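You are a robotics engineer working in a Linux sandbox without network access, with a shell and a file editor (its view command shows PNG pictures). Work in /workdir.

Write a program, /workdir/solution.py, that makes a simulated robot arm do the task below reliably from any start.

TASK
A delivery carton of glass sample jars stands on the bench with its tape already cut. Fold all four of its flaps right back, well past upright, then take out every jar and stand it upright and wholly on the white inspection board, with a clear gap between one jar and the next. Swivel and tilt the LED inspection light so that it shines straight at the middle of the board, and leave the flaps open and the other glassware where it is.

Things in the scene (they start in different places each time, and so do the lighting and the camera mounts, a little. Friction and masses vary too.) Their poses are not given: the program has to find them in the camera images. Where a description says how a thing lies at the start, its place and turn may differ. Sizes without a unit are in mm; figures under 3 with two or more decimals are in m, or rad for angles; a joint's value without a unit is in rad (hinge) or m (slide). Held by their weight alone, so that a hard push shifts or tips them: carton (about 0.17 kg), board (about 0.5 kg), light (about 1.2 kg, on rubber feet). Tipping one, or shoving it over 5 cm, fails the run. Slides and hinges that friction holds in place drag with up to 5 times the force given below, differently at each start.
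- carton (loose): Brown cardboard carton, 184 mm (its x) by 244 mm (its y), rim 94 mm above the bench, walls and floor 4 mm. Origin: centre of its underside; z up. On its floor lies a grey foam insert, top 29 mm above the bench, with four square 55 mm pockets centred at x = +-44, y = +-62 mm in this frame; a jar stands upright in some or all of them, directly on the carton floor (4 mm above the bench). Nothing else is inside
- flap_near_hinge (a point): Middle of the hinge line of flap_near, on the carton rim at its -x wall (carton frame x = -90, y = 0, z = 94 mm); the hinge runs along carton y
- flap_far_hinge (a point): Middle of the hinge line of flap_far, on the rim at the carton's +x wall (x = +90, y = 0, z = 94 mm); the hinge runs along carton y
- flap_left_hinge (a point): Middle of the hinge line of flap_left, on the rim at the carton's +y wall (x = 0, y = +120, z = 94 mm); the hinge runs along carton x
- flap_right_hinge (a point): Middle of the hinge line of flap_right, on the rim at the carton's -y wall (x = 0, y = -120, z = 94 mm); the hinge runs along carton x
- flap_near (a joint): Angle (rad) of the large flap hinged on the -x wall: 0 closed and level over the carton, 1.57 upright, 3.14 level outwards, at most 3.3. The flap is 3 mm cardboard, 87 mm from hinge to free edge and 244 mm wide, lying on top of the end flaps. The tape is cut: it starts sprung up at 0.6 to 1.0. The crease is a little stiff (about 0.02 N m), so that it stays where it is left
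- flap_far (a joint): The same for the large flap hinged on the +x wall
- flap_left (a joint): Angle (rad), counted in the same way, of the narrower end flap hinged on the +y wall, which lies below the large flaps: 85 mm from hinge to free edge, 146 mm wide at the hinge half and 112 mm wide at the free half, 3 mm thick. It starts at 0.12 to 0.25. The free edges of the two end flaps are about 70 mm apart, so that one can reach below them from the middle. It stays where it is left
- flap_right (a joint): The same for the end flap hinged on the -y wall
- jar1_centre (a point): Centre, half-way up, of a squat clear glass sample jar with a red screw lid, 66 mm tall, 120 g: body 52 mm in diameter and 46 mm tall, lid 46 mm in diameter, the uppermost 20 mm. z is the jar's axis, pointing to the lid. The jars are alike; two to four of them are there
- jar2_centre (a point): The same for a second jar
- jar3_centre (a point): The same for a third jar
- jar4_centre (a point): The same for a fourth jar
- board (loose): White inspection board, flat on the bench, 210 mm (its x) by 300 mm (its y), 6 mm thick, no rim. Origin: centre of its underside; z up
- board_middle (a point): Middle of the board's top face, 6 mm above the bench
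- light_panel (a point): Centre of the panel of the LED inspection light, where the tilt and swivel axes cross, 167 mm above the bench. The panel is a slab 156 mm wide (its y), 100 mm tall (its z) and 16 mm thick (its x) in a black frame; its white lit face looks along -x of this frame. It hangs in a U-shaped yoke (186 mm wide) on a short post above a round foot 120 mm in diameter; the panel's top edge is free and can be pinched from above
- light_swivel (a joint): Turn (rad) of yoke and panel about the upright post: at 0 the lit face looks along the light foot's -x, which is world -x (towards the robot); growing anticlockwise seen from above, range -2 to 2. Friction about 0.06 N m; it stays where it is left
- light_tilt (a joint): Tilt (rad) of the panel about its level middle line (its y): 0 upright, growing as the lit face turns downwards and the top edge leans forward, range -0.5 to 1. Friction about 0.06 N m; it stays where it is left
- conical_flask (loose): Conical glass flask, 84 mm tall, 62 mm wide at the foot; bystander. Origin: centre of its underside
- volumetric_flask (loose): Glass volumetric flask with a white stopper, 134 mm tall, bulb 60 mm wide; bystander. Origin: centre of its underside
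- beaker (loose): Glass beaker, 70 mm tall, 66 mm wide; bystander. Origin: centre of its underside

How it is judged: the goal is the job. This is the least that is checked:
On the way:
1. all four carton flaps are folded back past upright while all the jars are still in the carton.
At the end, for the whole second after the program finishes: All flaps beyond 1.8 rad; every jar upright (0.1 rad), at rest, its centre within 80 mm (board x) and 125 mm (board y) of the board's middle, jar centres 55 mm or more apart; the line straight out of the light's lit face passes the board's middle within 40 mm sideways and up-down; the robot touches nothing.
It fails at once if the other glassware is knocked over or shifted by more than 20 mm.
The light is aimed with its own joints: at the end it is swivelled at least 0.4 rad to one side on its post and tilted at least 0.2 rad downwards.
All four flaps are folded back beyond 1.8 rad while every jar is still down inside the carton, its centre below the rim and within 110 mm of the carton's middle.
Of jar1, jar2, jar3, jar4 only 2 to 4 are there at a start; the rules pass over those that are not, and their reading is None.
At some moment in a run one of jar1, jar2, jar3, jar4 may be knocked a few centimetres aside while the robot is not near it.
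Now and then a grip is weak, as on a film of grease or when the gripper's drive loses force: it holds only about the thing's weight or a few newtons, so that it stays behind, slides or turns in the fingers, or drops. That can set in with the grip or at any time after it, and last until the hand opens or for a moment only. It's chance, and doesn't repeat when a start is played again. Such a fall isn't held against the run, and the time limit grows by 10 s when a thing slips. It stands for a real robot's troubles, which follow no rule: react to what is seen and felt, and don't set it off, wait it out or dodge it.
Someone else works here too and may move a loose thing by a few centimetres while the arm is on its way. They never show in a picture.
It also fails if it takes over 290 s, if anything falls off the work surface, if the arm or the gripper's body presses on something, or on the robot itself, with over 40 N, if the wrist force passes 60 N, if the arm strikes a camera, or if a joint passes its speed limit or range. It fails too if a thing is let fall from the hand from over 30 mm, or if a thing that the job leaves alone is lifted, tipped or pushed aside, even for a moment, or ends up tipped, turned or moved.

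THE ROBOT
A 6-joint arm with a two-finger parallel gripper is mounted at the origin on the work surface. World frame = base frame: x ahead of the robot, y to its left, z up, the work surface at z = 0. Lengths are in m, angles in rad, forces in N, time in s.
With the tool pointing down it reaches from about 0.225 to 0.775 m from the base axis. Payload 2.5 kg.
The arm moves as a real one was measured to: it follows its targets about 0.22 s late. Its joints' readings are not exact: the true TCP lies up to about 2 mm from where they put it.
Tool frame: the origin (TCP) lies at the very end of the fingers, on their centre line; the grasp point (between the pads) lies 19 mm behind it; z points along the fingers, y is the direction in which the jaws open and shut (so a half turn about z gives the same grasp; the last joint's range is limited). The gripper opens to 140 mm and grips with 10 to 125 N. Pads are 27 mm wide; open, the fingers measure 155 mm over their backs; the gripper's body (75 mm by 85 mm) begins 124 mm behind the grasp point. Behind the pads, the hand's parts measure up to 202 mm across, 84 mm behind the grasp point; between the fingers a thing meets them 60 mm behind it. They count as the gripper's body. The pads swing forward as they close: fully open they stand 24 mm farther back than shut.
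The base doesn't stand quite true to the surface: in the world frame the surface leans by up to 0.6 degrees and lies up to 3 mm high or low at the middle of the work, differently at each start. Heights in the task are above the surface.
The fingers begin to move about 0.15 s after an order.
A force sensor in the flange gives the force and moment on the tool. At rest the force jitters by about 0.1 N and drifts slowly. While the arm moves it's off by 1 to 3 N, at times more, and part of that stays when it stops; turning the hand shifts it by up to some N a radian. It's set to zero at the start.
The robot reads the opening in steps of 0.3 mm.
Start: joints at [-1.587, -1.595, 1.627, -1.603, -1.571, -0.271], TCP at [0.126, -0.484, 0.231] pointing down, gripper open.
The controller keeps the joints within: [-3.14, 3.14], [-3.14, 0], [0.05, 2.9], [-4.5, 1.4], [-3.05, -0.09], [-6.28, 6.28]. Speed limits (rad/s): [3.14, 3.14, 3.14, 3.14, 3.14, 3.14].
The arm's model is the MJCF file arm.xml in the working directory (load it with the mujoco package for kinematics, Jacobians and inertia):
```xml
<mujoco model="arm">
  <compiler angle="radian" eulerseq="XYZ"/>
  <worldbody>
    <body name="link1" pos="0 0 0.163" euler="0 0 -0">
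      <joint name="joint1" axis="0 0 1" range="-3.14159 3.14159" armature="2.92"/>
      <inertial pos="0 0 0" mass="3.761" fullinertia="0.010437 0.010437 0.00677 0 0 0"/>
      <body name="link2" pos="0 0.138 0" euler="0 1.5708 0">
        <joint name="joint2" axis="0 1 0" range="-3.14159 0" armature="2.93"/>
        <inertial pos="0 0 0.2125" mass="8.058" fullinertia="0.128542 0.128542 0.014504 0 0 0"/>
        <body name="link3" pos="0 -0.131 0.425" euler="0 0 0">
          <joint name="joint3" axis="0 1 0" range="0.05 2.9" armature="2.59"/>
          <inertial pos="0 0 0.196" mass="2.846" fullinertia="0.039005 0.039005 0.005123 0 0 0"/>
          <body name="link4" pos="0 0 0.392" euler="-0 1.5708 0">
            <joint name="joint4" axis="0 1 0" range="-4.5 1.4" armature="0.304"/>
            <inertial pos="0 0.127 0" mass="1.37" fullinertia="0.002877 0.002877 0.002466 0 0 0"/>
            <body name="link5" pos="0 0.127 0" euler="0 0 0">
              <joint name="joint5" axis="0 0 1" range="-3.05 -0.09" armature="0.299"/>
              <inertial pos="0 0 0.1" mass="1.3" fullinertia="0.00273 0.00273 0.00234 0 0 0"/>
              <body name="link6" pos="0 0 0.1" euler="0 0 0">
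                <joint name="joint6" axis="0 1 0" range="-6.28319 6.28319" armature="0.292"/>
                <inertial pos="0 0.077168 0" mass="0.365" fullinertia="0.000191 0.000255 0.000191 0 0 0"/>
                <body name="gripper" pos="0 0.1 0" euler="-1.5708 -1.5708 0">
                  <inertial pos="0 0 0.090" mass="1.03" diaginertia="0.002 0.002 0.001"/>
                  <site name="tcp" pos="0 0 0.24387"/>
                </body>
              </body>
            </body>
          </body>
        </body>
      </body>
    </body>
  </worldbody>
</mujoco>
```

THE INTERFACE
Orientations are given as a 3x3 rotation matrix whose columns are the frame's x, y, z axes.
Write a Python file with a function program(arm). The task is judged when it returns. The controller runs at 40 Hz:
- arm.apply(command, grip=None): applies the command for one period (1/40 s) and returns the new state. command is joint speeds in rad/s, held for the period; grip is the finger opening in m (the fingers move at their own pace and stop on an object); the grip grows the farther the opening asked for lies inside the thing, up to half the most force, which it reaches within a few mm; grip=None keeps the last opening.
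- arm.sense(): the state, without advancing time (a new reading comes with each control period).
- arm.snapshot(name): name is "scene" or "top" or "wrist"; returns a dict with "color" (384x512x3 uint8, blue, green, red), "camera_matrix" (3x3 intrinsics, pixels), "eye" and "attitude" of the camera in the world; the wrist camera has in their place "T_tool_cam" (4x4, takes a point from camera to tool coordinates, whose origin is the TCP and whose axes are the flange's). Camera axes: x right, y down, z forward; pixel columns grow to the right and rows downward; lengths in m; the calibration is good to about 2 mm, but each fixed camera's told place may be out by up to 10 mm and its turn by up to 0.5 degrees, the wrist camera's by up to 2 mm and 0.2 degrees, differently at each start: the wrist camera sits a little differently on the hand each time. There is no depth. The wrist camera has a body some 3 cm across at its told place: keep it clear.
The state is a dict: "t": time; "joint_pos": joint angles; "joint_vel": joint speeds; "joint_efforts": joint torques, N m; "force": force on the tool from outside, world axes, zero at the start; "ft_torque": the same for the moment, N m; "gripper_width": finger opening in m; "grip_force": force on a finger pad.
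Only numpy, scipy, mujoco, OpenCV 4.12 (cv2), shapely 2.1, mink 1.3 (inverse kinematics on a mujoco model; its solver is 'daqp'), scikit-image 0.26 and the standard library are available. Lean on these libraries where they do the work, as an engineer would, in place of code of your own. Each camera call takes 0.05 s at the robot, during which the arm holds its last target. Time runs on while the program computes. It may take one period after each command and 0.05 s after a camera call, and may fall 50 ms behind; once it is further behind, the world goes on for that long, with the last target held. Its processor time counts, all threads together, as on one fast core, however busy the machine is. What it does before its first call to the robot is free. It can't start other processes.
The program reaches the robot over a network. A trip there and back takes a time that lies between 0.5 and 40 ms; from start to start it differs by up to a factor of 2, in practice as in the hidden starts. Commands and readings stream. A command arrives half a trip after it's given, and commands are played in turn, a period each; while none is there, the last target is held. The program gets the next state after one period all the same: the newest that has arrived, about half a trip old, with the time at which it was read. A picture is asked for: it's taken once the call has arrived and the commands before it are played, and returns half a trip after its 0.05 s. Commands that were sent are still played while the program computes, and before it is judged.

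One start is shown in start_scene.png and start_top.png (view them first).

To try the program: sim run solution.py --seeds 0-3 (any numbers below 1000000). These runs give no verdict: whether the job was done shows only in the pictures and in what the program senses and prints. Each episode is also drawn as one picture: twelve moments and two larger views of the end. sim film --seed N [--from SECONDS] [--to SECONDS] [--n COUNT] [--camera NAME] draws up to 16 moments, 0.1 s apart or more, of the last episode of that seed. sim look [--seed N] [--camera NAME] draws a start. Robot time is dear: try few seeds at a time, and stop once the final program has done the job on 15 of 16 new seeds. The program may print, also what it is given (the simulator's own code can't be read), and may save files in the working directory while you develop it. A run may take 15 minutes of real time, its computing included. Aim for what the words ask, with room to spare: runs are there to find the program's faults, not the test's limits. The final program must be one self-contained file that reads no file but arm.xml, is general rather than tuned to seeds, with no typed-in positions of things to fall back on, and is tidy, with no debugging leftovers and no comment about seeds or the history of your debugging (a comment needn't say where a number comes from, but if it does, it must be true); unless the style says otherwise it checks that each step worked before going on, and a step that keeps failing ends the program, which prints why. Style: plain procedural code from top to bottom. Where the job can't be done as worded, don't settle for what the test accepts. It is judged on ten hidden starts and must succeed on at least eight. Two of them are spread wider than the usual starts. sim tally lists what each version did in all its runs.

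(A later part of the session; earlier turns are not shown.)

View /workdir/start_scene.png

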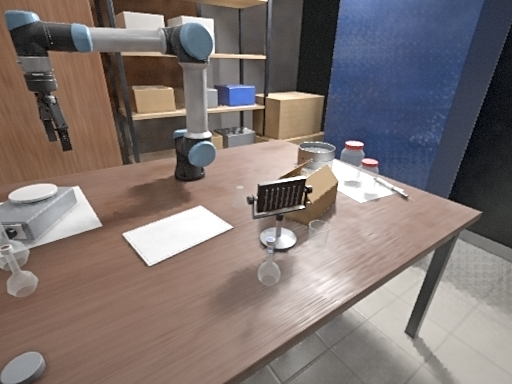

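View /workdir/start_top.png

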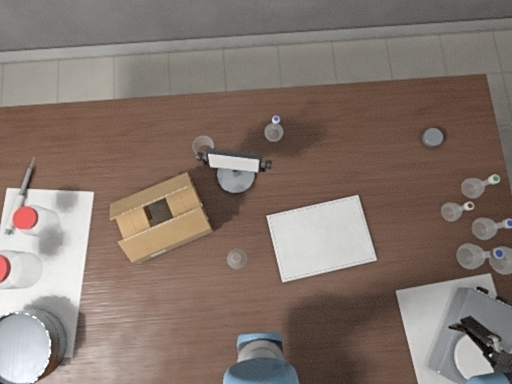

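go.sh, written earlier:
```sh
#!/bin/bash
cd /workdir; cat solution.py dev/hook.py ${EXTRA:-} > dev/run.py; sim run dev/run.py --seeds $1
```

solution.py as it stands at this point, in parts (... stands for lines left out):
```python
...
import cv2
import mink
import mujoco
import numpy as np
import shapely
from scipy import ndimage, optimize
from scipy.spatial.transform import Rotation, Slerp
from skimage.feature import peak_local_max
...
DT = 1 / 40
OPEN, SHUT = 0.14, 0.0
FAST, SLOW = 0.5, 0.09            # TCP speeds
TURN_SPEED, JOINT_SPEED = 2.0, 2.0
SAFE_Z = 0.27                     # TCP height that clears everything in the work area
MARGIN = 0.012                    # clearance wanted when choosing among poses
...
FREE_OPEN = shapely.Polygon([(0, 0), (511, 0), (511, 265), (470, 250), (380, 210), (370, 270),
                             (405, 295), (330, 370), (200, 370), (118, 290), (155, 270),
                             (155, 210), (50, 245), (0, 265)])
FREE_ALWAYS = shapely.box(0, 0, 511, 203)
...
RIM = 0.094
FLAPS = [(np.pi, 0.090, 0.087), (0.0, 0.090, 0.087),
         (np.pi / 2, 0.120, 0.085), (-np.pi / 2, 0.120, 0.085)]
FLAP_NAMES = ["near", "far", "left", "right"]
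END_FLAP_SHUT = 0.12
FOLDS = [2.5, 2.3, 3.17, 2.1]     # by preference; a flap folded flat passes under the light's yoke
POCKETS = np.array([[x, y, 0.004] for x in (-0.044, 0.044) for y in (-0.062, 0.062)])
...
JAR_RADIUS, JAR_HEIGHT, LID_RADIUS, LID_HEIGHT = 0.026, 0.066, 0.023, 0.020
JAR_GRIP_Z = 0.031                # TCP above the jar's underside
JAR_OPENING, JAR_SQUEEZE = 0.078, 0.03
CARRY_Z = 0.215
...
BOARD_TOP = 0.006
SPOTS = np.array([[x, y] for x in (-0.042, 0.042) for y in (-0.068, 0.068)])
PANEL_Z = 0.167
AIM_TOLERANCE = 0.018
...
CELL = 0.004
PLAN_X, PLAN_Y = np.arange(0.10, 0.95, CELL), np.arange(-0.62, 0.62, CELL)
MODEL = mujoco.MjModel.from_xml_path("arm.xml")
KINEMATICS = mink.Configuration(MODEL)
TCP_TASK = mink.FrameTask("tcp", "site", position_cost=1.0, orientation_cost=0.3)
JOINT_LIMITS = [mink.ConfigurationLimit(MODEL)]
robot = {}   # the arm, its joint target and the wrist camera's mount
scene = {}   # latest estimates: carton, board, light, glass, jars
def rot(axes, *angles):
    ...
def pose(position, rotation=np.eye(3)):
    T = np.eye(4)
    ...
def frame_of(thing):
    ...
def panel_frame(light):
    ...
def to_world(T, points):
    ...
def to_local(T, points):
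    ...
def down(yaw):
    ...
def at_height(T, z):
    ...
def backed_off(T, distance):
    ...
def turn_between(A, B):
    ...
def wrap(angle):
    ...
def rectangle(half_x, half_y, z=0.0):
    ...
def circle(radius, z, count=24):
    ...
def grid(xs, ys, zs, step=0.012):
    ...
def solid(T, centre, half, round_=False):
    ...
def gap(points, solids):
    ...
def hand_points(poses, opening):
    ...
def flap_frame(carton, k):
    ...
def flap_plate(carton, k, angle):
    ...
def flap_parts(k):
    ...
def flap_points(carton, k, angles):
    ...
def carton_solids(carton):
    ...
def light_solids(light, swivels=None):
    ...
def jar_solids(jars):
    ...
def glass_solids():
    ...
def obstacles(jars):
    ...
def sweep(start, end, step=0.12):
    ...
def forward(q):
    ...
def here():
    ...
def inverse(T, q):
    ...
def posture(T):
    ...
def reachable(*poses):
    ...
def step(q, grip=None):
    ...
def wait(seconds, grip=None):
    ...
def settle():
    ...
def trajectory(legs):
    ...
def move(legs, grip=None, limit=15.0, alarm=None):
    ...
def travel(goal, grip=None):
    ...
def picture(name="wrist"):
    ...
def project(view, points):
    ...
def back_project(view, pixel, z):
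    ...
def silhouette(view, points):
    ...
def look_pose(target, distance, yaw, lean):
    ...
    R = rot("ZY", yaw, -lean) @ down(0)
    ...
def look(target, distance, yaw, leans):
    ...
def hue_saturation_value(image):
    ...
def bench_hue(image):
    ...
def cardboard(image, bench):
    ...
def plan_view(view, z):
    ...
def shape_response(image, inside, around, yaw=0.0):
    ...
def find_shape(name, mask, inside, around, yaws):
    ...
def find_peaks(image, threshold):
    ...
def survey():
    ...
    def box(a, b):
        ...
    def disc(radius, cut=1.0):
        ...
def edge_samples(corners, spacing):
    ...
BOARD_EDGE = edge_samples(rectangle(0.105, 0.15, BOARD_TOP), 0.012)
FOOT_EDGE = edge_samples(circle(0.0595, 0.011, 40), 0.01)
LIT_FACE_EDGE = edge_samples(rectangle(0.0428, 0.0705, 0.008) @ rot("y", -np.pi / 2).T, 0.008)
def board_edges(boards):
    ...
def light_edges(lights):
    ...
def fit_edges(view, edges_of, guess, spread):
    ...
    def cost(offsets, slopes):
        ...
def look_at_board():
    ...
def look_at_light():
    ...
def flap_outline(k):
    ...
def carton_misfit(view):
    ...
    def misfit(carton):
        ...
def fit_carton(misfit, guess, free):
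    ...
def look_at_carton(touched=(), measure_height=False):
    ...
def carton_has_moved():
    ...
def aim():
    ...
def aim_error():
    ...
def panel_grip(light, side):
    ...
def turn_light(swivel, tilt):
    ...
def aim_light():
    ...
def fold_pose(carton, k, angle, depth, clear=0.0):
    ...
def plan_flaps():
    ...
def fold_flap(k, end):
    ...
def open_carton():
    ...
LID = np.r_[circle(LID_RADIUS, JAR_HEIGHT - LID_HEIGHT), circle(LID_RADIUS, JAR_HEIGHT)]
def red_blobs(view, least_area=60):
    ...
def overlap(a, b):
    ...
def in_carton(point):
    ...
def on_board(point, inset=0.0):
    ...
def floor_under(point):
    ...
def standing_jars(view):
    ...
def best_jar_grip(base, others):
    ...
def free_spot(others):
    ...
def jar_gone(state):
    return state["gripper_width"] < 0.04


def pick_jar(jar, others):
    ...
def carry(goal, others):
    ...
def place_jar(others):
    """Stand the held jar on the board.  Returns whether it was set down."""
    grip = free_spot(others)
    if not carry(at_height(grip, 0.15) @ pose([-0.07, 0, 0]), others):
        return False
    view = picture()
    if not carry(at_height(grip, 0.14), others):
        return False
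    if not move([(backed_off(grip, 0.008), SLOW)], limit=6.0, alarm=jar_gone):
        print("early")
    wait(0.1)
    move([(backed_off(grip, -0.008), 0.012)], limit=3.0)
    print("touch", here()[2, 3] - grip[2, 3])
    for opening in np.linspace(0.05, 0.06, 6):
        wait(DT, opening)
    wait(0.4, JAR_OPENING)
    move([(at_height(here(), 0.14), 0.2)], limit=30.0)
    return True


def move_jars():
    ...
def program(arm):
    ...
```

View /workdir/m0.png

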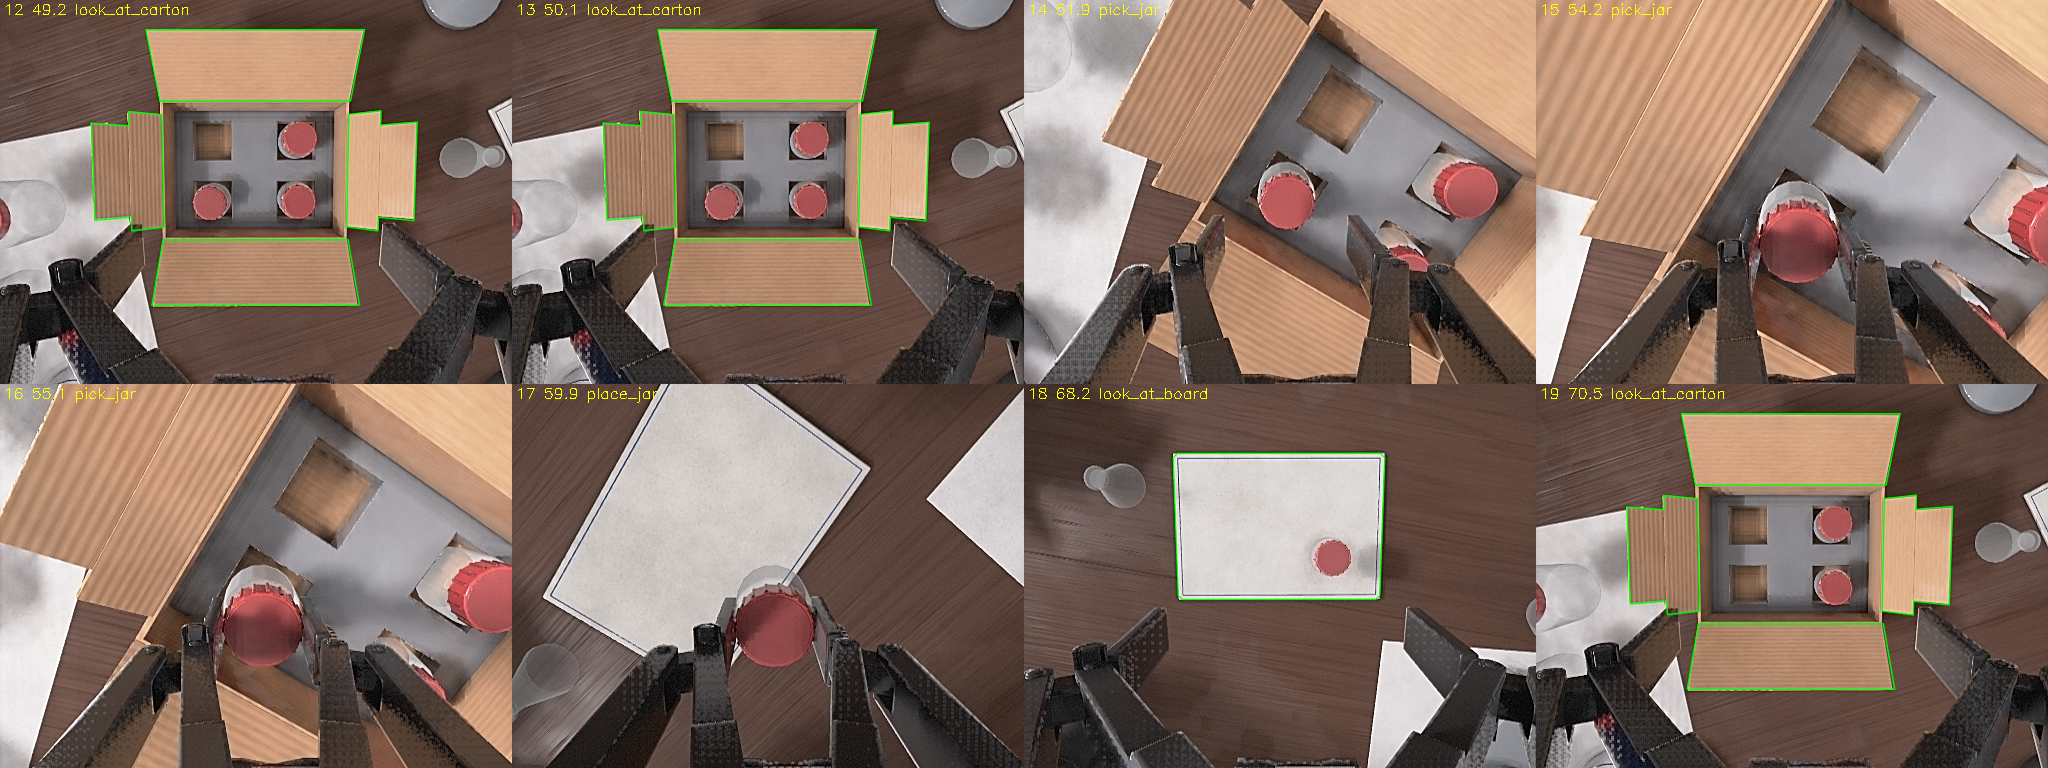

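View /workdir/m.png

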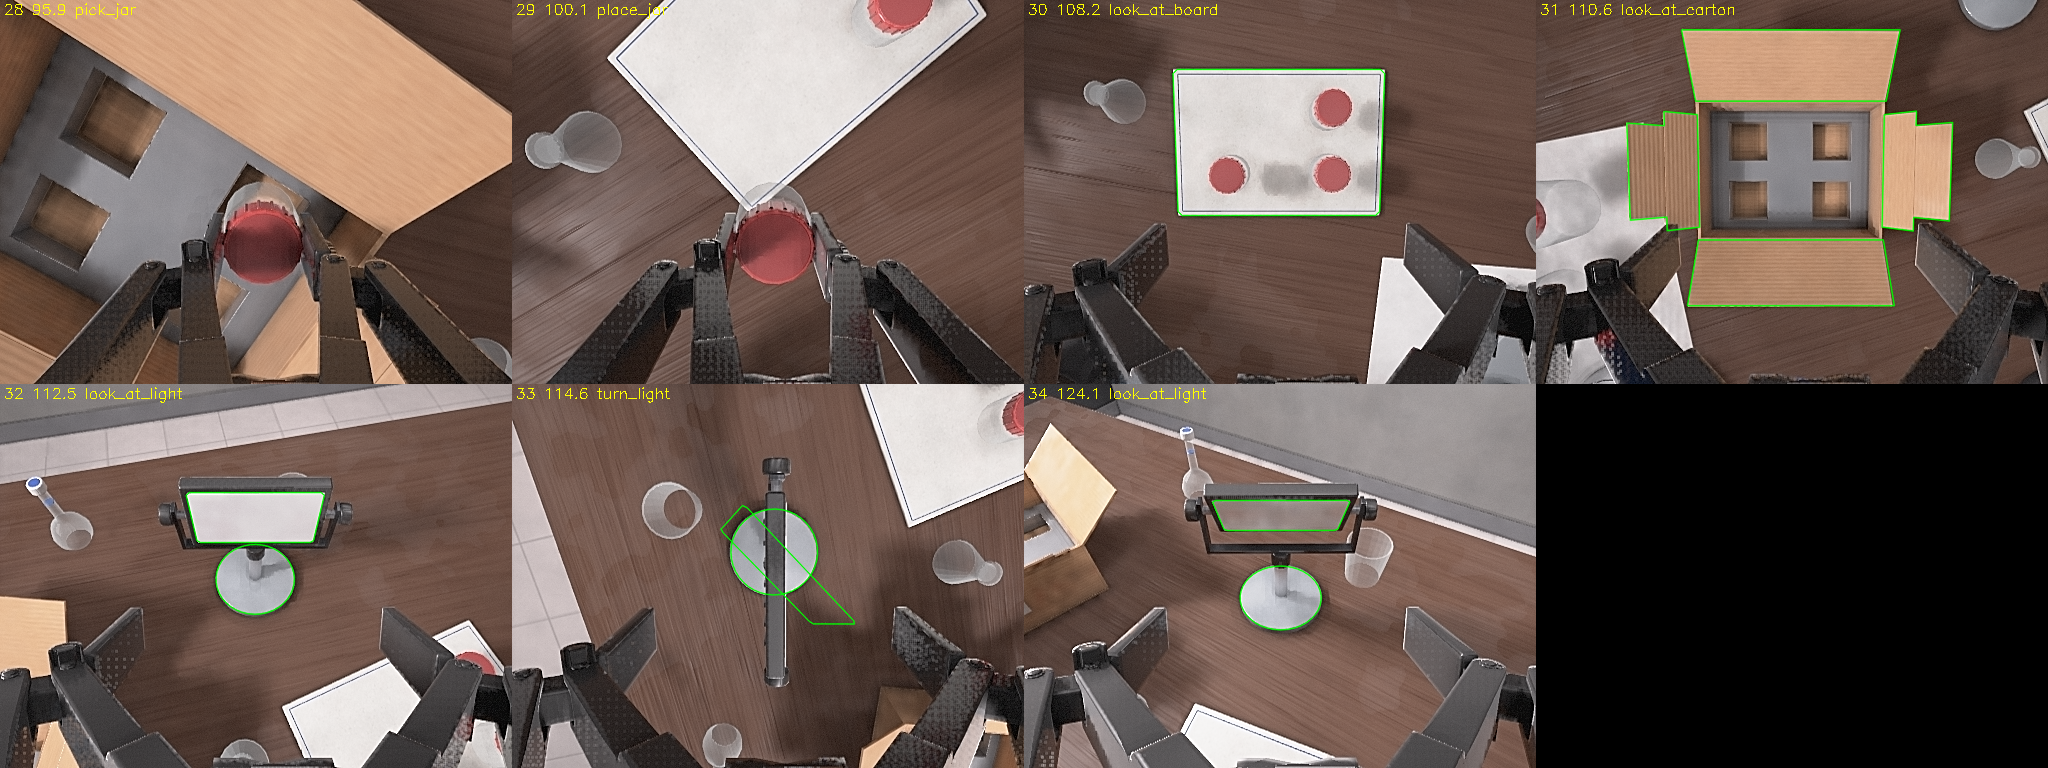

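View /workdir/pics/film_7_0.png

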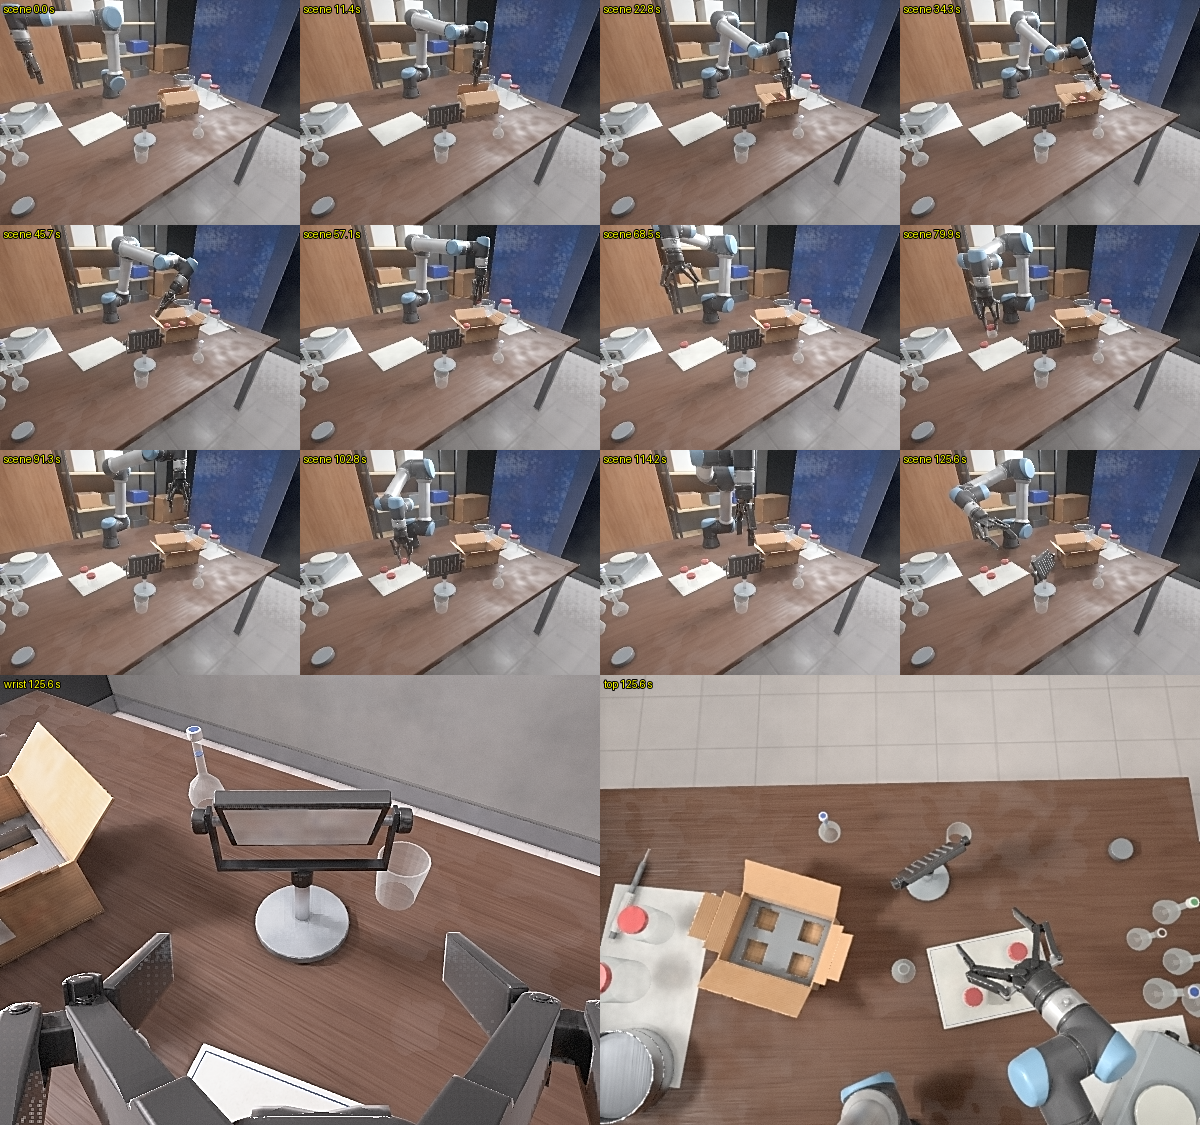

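```bash
cd /workdir; sed -i 's/state\["gripper_width"\] < 0.04$/state["gripper_width"] < 0.036/; s/backed_off(grip, 0.008), SLOW/backed_off(grip, 0.012), SLOW/' solution.py; time dev/go.sh 1,27,57,107
```

```text
seed 1: ran (107.82 s, 4.68 s of it while the program computed)
  peaks (forces smoothed over 0.04 s; joint_speed as a share of its limit): {'wrist_N': 10.54, 'joint_speed': 0.63}; upsets: ['jar2 knocked at 44.9 s']
  printed:
       4.5 look_at_board [ 0.611  0.318 -0.002 -0.064]
       6.3 look_at_light (array([0.65 , 0.03 , 0.   , 0.025, 0.002]), array([-1.44,  0.51]))
       8.3 look_at_carton [ 0.557 -0.278  0.008 -0.131  0.808  0.705  0.12   0.12 ]
      15.1 fold_flap (0, 2.5)
      18.5 look_at_carton [ 0.557 -0.279  0.008 -0.131  2.424  0.697  0.12   0.12 ]
      25.6 fold_flap (1, 2.5)
      28.7 look_at_carton [ 0.557 -0.279  0.008 -0.13   2.388  2.424  0.12   0.12 ]
      36.6 fold_flap (2, 2.5)
      39.8 look_at_carton [ 0.557 -0.279  0.008 -0.13   2.386  2.42   2.412  0.12 ]
      47.6 fold_flap (3, 2.5)
      51.0 look_at_carton [ 0.557 -0.277  0.008 -0.118  2.396  2.419  2.402  2.377]
      51.0 flaps folded back to [2.4  2.42 2.4  2.38]
      52.1 look_at_carton [ 0.557 -0.277  0.008 -0.119  2.394  2.412  2.4    2.368]
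      52.1 2 in carton [array([-0.048,  0.064,  0.004]), array([-0.046, -0.062,  0.004])]
      65.2 move ('ABORT', array([0.657, 0.383, 0.045]))
      65.2 touch 0.010017820029485425
      69.5 look_at_board [ 0.611  0.318 -0.002 -0.064]
      69.5 1 on board [array([0.042, 0.072, 0.006])]
      71.9 look_at_carton [ 0.557 -0.276  0.008 -0.126  2.394  2.411  2.401  2.369]
      71.9 1 in carton [array([-0.046, -0.062,  0.004])]
      85.1 move ('ABORT', array([0.573, 0.388, 0.045]))
      85.1 touch 0.010059699855095444
      89.4 look_at_board [ 0.611  0.318 -0.002 -0.063]
      89.4 2 on board [array([-0.044,  0.071,  0.006]), array([0.042, 0.072, 0.006])]
      91.8 look_at_carton [ 0.558 -0.276  0.008 -0.126  2.392  2.408  2.41   2.371]
      91.8 0 in carton []
      93.5 look_at_light (array([ 0.651,  0.03 , -0.001,  0.014,  0.005]), array([-1.43,  0.51]))
     106.5 look_at_light (array([ 0.649,  0.027, -0.   , -1.408,  0.493]), array([-1.44,  0.51]))
     106.5 light aimed within 11 mm of the board's middle
     106.5 saved data/run_544_-259.pkl
seed 27: ran (107.32 s, 5.12 s of it while the program computed)
  peaks (forces smoothed over 0.04 s; joint_speed as a share of its limit): {'wrist_N': 25.75, 'joint_speed': 0.63}; upsets: ['board was moved 32 mm at 60.6 s']
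  printed:
       4.5 look_at_board [ 0.415  0.343  0.    -0.233]
       6.4 look_at_light (array([0.71 , 0.084, 0.003, 0.278, 0.085]), array([-0.72,  0.4 ]))
       8.2 look_at_carton [ 0.539 -0.11   0.002  0.055  0.779  0.856  0.12   0.12 ]
      15.1 fold_flap (0, 2.5)
      18.5 look_at_carton [ 0.539 -0.109  0.002  0.055  2.463  0.864  0.12   0.12 ]
      25.8 fold_flap (1, 3.17)
      29.3 look_at_carton [ 0.557 -0.109  0.002  0.054  2.477  3.196  0.12   0.12 ]
      37.2 fold_flap (2, 2.5)
      40.6 look_at_carton [ 0.557 -0.096  0.002  0.058  2.48   3.188  2.371  0.12 ]
      48.5 fold_flap (3, 2.5)
      51.9 look_at_carton [ 0.557 -0.096  0.002  0.058  2.468  3.183  2.408  2.5  ]
      51.9 flaps folded back to [2.47 3.18 2.41 2.5 ]
      52.7 look_at_carton [ 0.557 -0.096  0.002  0.058  2.471  3.171  2.408  2.5  ]
      52.7 2 in carton [array([-0.044, -0.064,  0.004]), array([-0.045,  0.061,  0.004])]
      57.6 move ('ABORT', array([ 0.513, -0.16 ,  0.049]))
      66.0 move ('ABORT', array([0.389, 0.419, 0.043]))
      66.0 touch 0.005368377474762889
      70.5 look_at_board [ 0.387  0.36  -0.    -0.231]
      70.5 1 on board [array([-0.012,  0.057,  0.006])]
      72.7 look_at_carton [ 0.557 -0.096  0.002  0.059  2.47   3.172  2.41   2.495]
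      72.7 1 in carton [array([-0.045,  0.061,  0.004])]
      86.1 move ('ABORT', array([0.332, 0.304, 0.035]))
      86.1 touch -0.0020062308295893255
      90.9 look_at_board [ 0.387  0.361  0.    -0.231]
      90.9 2 on board [array([-0.04 , -0.071,  0.006]), array([-0.012,  0.056,  0.006])]
      93.1 look_at_carton [ 0.557 -0.096  0.002  0.058  2.471  3.17   2.408  2.492]
      93.1 0 in carton []
      94.7 look_at_light (array([0.712, 0.086, 0.001, 0.274, 0.08 ]), array([-0.7 ,  0.36]))
     106.0 look_at_light (array([ 0.71 ,  0.087,  0.005, -0.701,  0.352]), array([-0.7 ,  0.37]))
     106.0 light aimed within 10 mm of the board's middle
     106.0 saved data/run_536_-115.pkl
seed 57: ran (80.65 s, 5.54 s of it while the program computed)
  peaks (forces smoothed over 0.04 s; joint_speed as a share of its limit): {'wrist_N': 6.33, 'joint_speed': 0.63}; upsets: ['jar1 knocked at 51.9 s']
  printed:
       3.2 look_at_board [ 0.548 -0.277 -0.001  0.187]
       4.8 look_at_light (array([ 0.67 , -0.037,  0.003,  0.107, -0.233]), array([1.1 , 0.55]))
       6.9 look_at_carton [ 0.552  0.18   0.01  -0.412  0.859  0.594  0.12   0.12 ]
       7.3 turning the light's head out of the flaps' way
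       9.2 look_at_light (array([ 0.67 , -0.037,  0.003,  0.107, -0.232]), array([1.1 , 0.55]))
      21.0 look_at_light (array([ 0.672, -0.039,  0.003,  1.304, -0.247]), array([1.09, 0.55]))
      23.6 look_at_carton [ 0.552  0.18   0.01  -0.411  0.855  0.6    0.12   0.12 ]
      30.5 fold_flap (0, 2.5)
      33.9 look_at_carton [ 0.551  0.181  0.01  -0.412  2.352  0.594  0.12   0.12 ]
      41.2 fold_flap (1, 2.5)
      44.6 look_at_carton [ 0.549  0.182  0.01  -0.412  2.256  2.531  0.12   0.12 ]
      47.0 the carton has moved
      47.0 fold_flap (2, 2.5)
      50.5 look_at_carton [ 0.549  0.182  0.01  -0.413  2.268  2.53   0.12   0.12 ]
      52.9 the carton has moved
      52.9 fold_flap (2, 2.5)
      56.3 look_at_carton [ 0.549  0.182  0.01  -0.412  2.263  2.502  0.12   0.12 ]
      58.8 the carton has moved
      58.8 fold_flap (2, 2.5)
      62.2 look_at_carton [ 0.549  0.182  0.01  -0.412  2.266  2.534  0.12   0.12 ]
      64.7 the carton has moved
      64.7 fold_flap (2, 2.5)
      68.1 look_at_carton [ 0.549  0.182  0.01  -0.412  2.266  2.534  0.12   0.12 ]
      75.9 fold_flap (3, 2.5)
      79.3 look_at_carton [ 0.549  0.181  0.01  -0.41   2.274  2.5    0.12   2.325]
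      79.3 stopped: the left flap will not fold back
      79.3 saved data/run_552_180.pkl
seed 107: ran (127.03 s, 6.01 s of it while the program computed)
  peaks (forces smoothed over 0.04 s; joint_speed as a share of its limit): {'wrist_N': 11.58, 'joint_speed': 0.63}; upsets: ['jar3 knocked at 57.4 s']
  printed:
       3.4 look_at_board [ 0.597 -0.23  -0.001  0.403]
       5.2 look_at_light (array([ 0.704,  0.093, -0.001, -0.19 , -0.03 ]), array([1.25, 0.44]))
       7.1 look_at_carton [0.521 0.251 0.001 0.524 0.727 0.787 0.12  0.12 ]
      14.1 fold_flap (0, 2.5)
      17.4 look_at_carton [0.521 0.251 0.001 0.524 2.463 0.784 0.12  0.12 ]
      24.4 fold_flap (1, 2.5)
      27.7 look_at_carton [0.522 0.251 0.001 0.524 2.408 2.505 0.12  0.12 ]
      35.6 fold_flap (2, 2.5)
      39.0 look_at_carton [0.522 0.252 0.001 0.524 2.446 2.503 2.461 0.12 ]
      47.5 fold_flap (3, 3.17)
      50.9 look_at_carton [0.523 0.252 0.001 0.522 2.447 2.502 2.458 3.165]
      50.9 flaps folded back to [2.45 2.5  2.46 3.16]
      51.8 look_at_carton [0.523 0.252 0.001 0.525 2.432 2.49  2.461 3.168]
      51.8 3 in carton [array([-0.044, -0.064,  0.004]), array([ 0.044, -0.064,  0.004]), array([0.046, 0.063, 0.004])]
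      64.1 move ('ABORT', array([ 0.585, -0.309,  0.047]))
      64.1 touch 0.010788940499678941
      68.5 look_at_board [ 0.596 -0.231 -0.001  0.402]
      68.5 1 on board [array([-0.04 , -0.069,  0.006])]
      70.8 look_at_carton [0.523 0.252 0.001 0.534 2.442 2.497 2.456 3.165]
      70.8 2 in carton [array([ 0.046, -0.061,  0.004]), array([0.046, 0.063, 0.004])]
      84.5 move ('ABORT', array([ 0.662, -0.277,  0.041]))
      84.5 touch 0.004450880357359174
      89.0 look_at_board [ 0.597 -0.231 -0.     0.405]
      89.0 2 on board [array([-0.04 , -0.069,  0.006]), array([ 0.045, -0.068,  0.006])]
      91.5 look_at_carton [0.524 0.253 0.001 0.534 2.447 2.503 2.457 3.17 ]
      91.5 1 in carton [array([0.046, 0.063, 0.004])]
     104.8 move ('ABORT', array([ 0.531, -0.185,  0.04 ]))
     104.8 touch 0.0035668175746238276
     109.2 look_at_board [ 0.596 -0.231 -0.001  0.403]
     109.2 3 on board [array([-0.041,  0.068,  0.006]), array([-0.039, -0.069,  0.006]), array([ 0.046, -0.068,  0.006])]
     111.6 look_at_carton [0.523 0.253 0.001 0.534 2.442 2.5   2.456 3.166]
     111.6 0 in carton []
     113.2 look_at_light (array([ 0.703,  0.092,  0.   , -0.181, -0.029]), array([1.25, 0.44]))
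     125.7 look_at_light (array([0.703, 0.093, 0.001, 1.266, 0.45 ]), array([1.25, 0.45]))
     125.7 light aimed within 5 mm of the board's middle
     125.7 saved data/run_512_232.pkl
seed 1 drawn, picture: /workdir/pics/film_11_1.png
seed 27 drawn, picture: /workdir/pics/film_11_27.png
seed 57 drawn, picture: /workdir/pics/film_11_57.png
seed 107 drawn, picture: /workdir/pics/film_11_107.png
4 run

real	3m16.480s
user	0m0.050s
sys	0m0.014s
```

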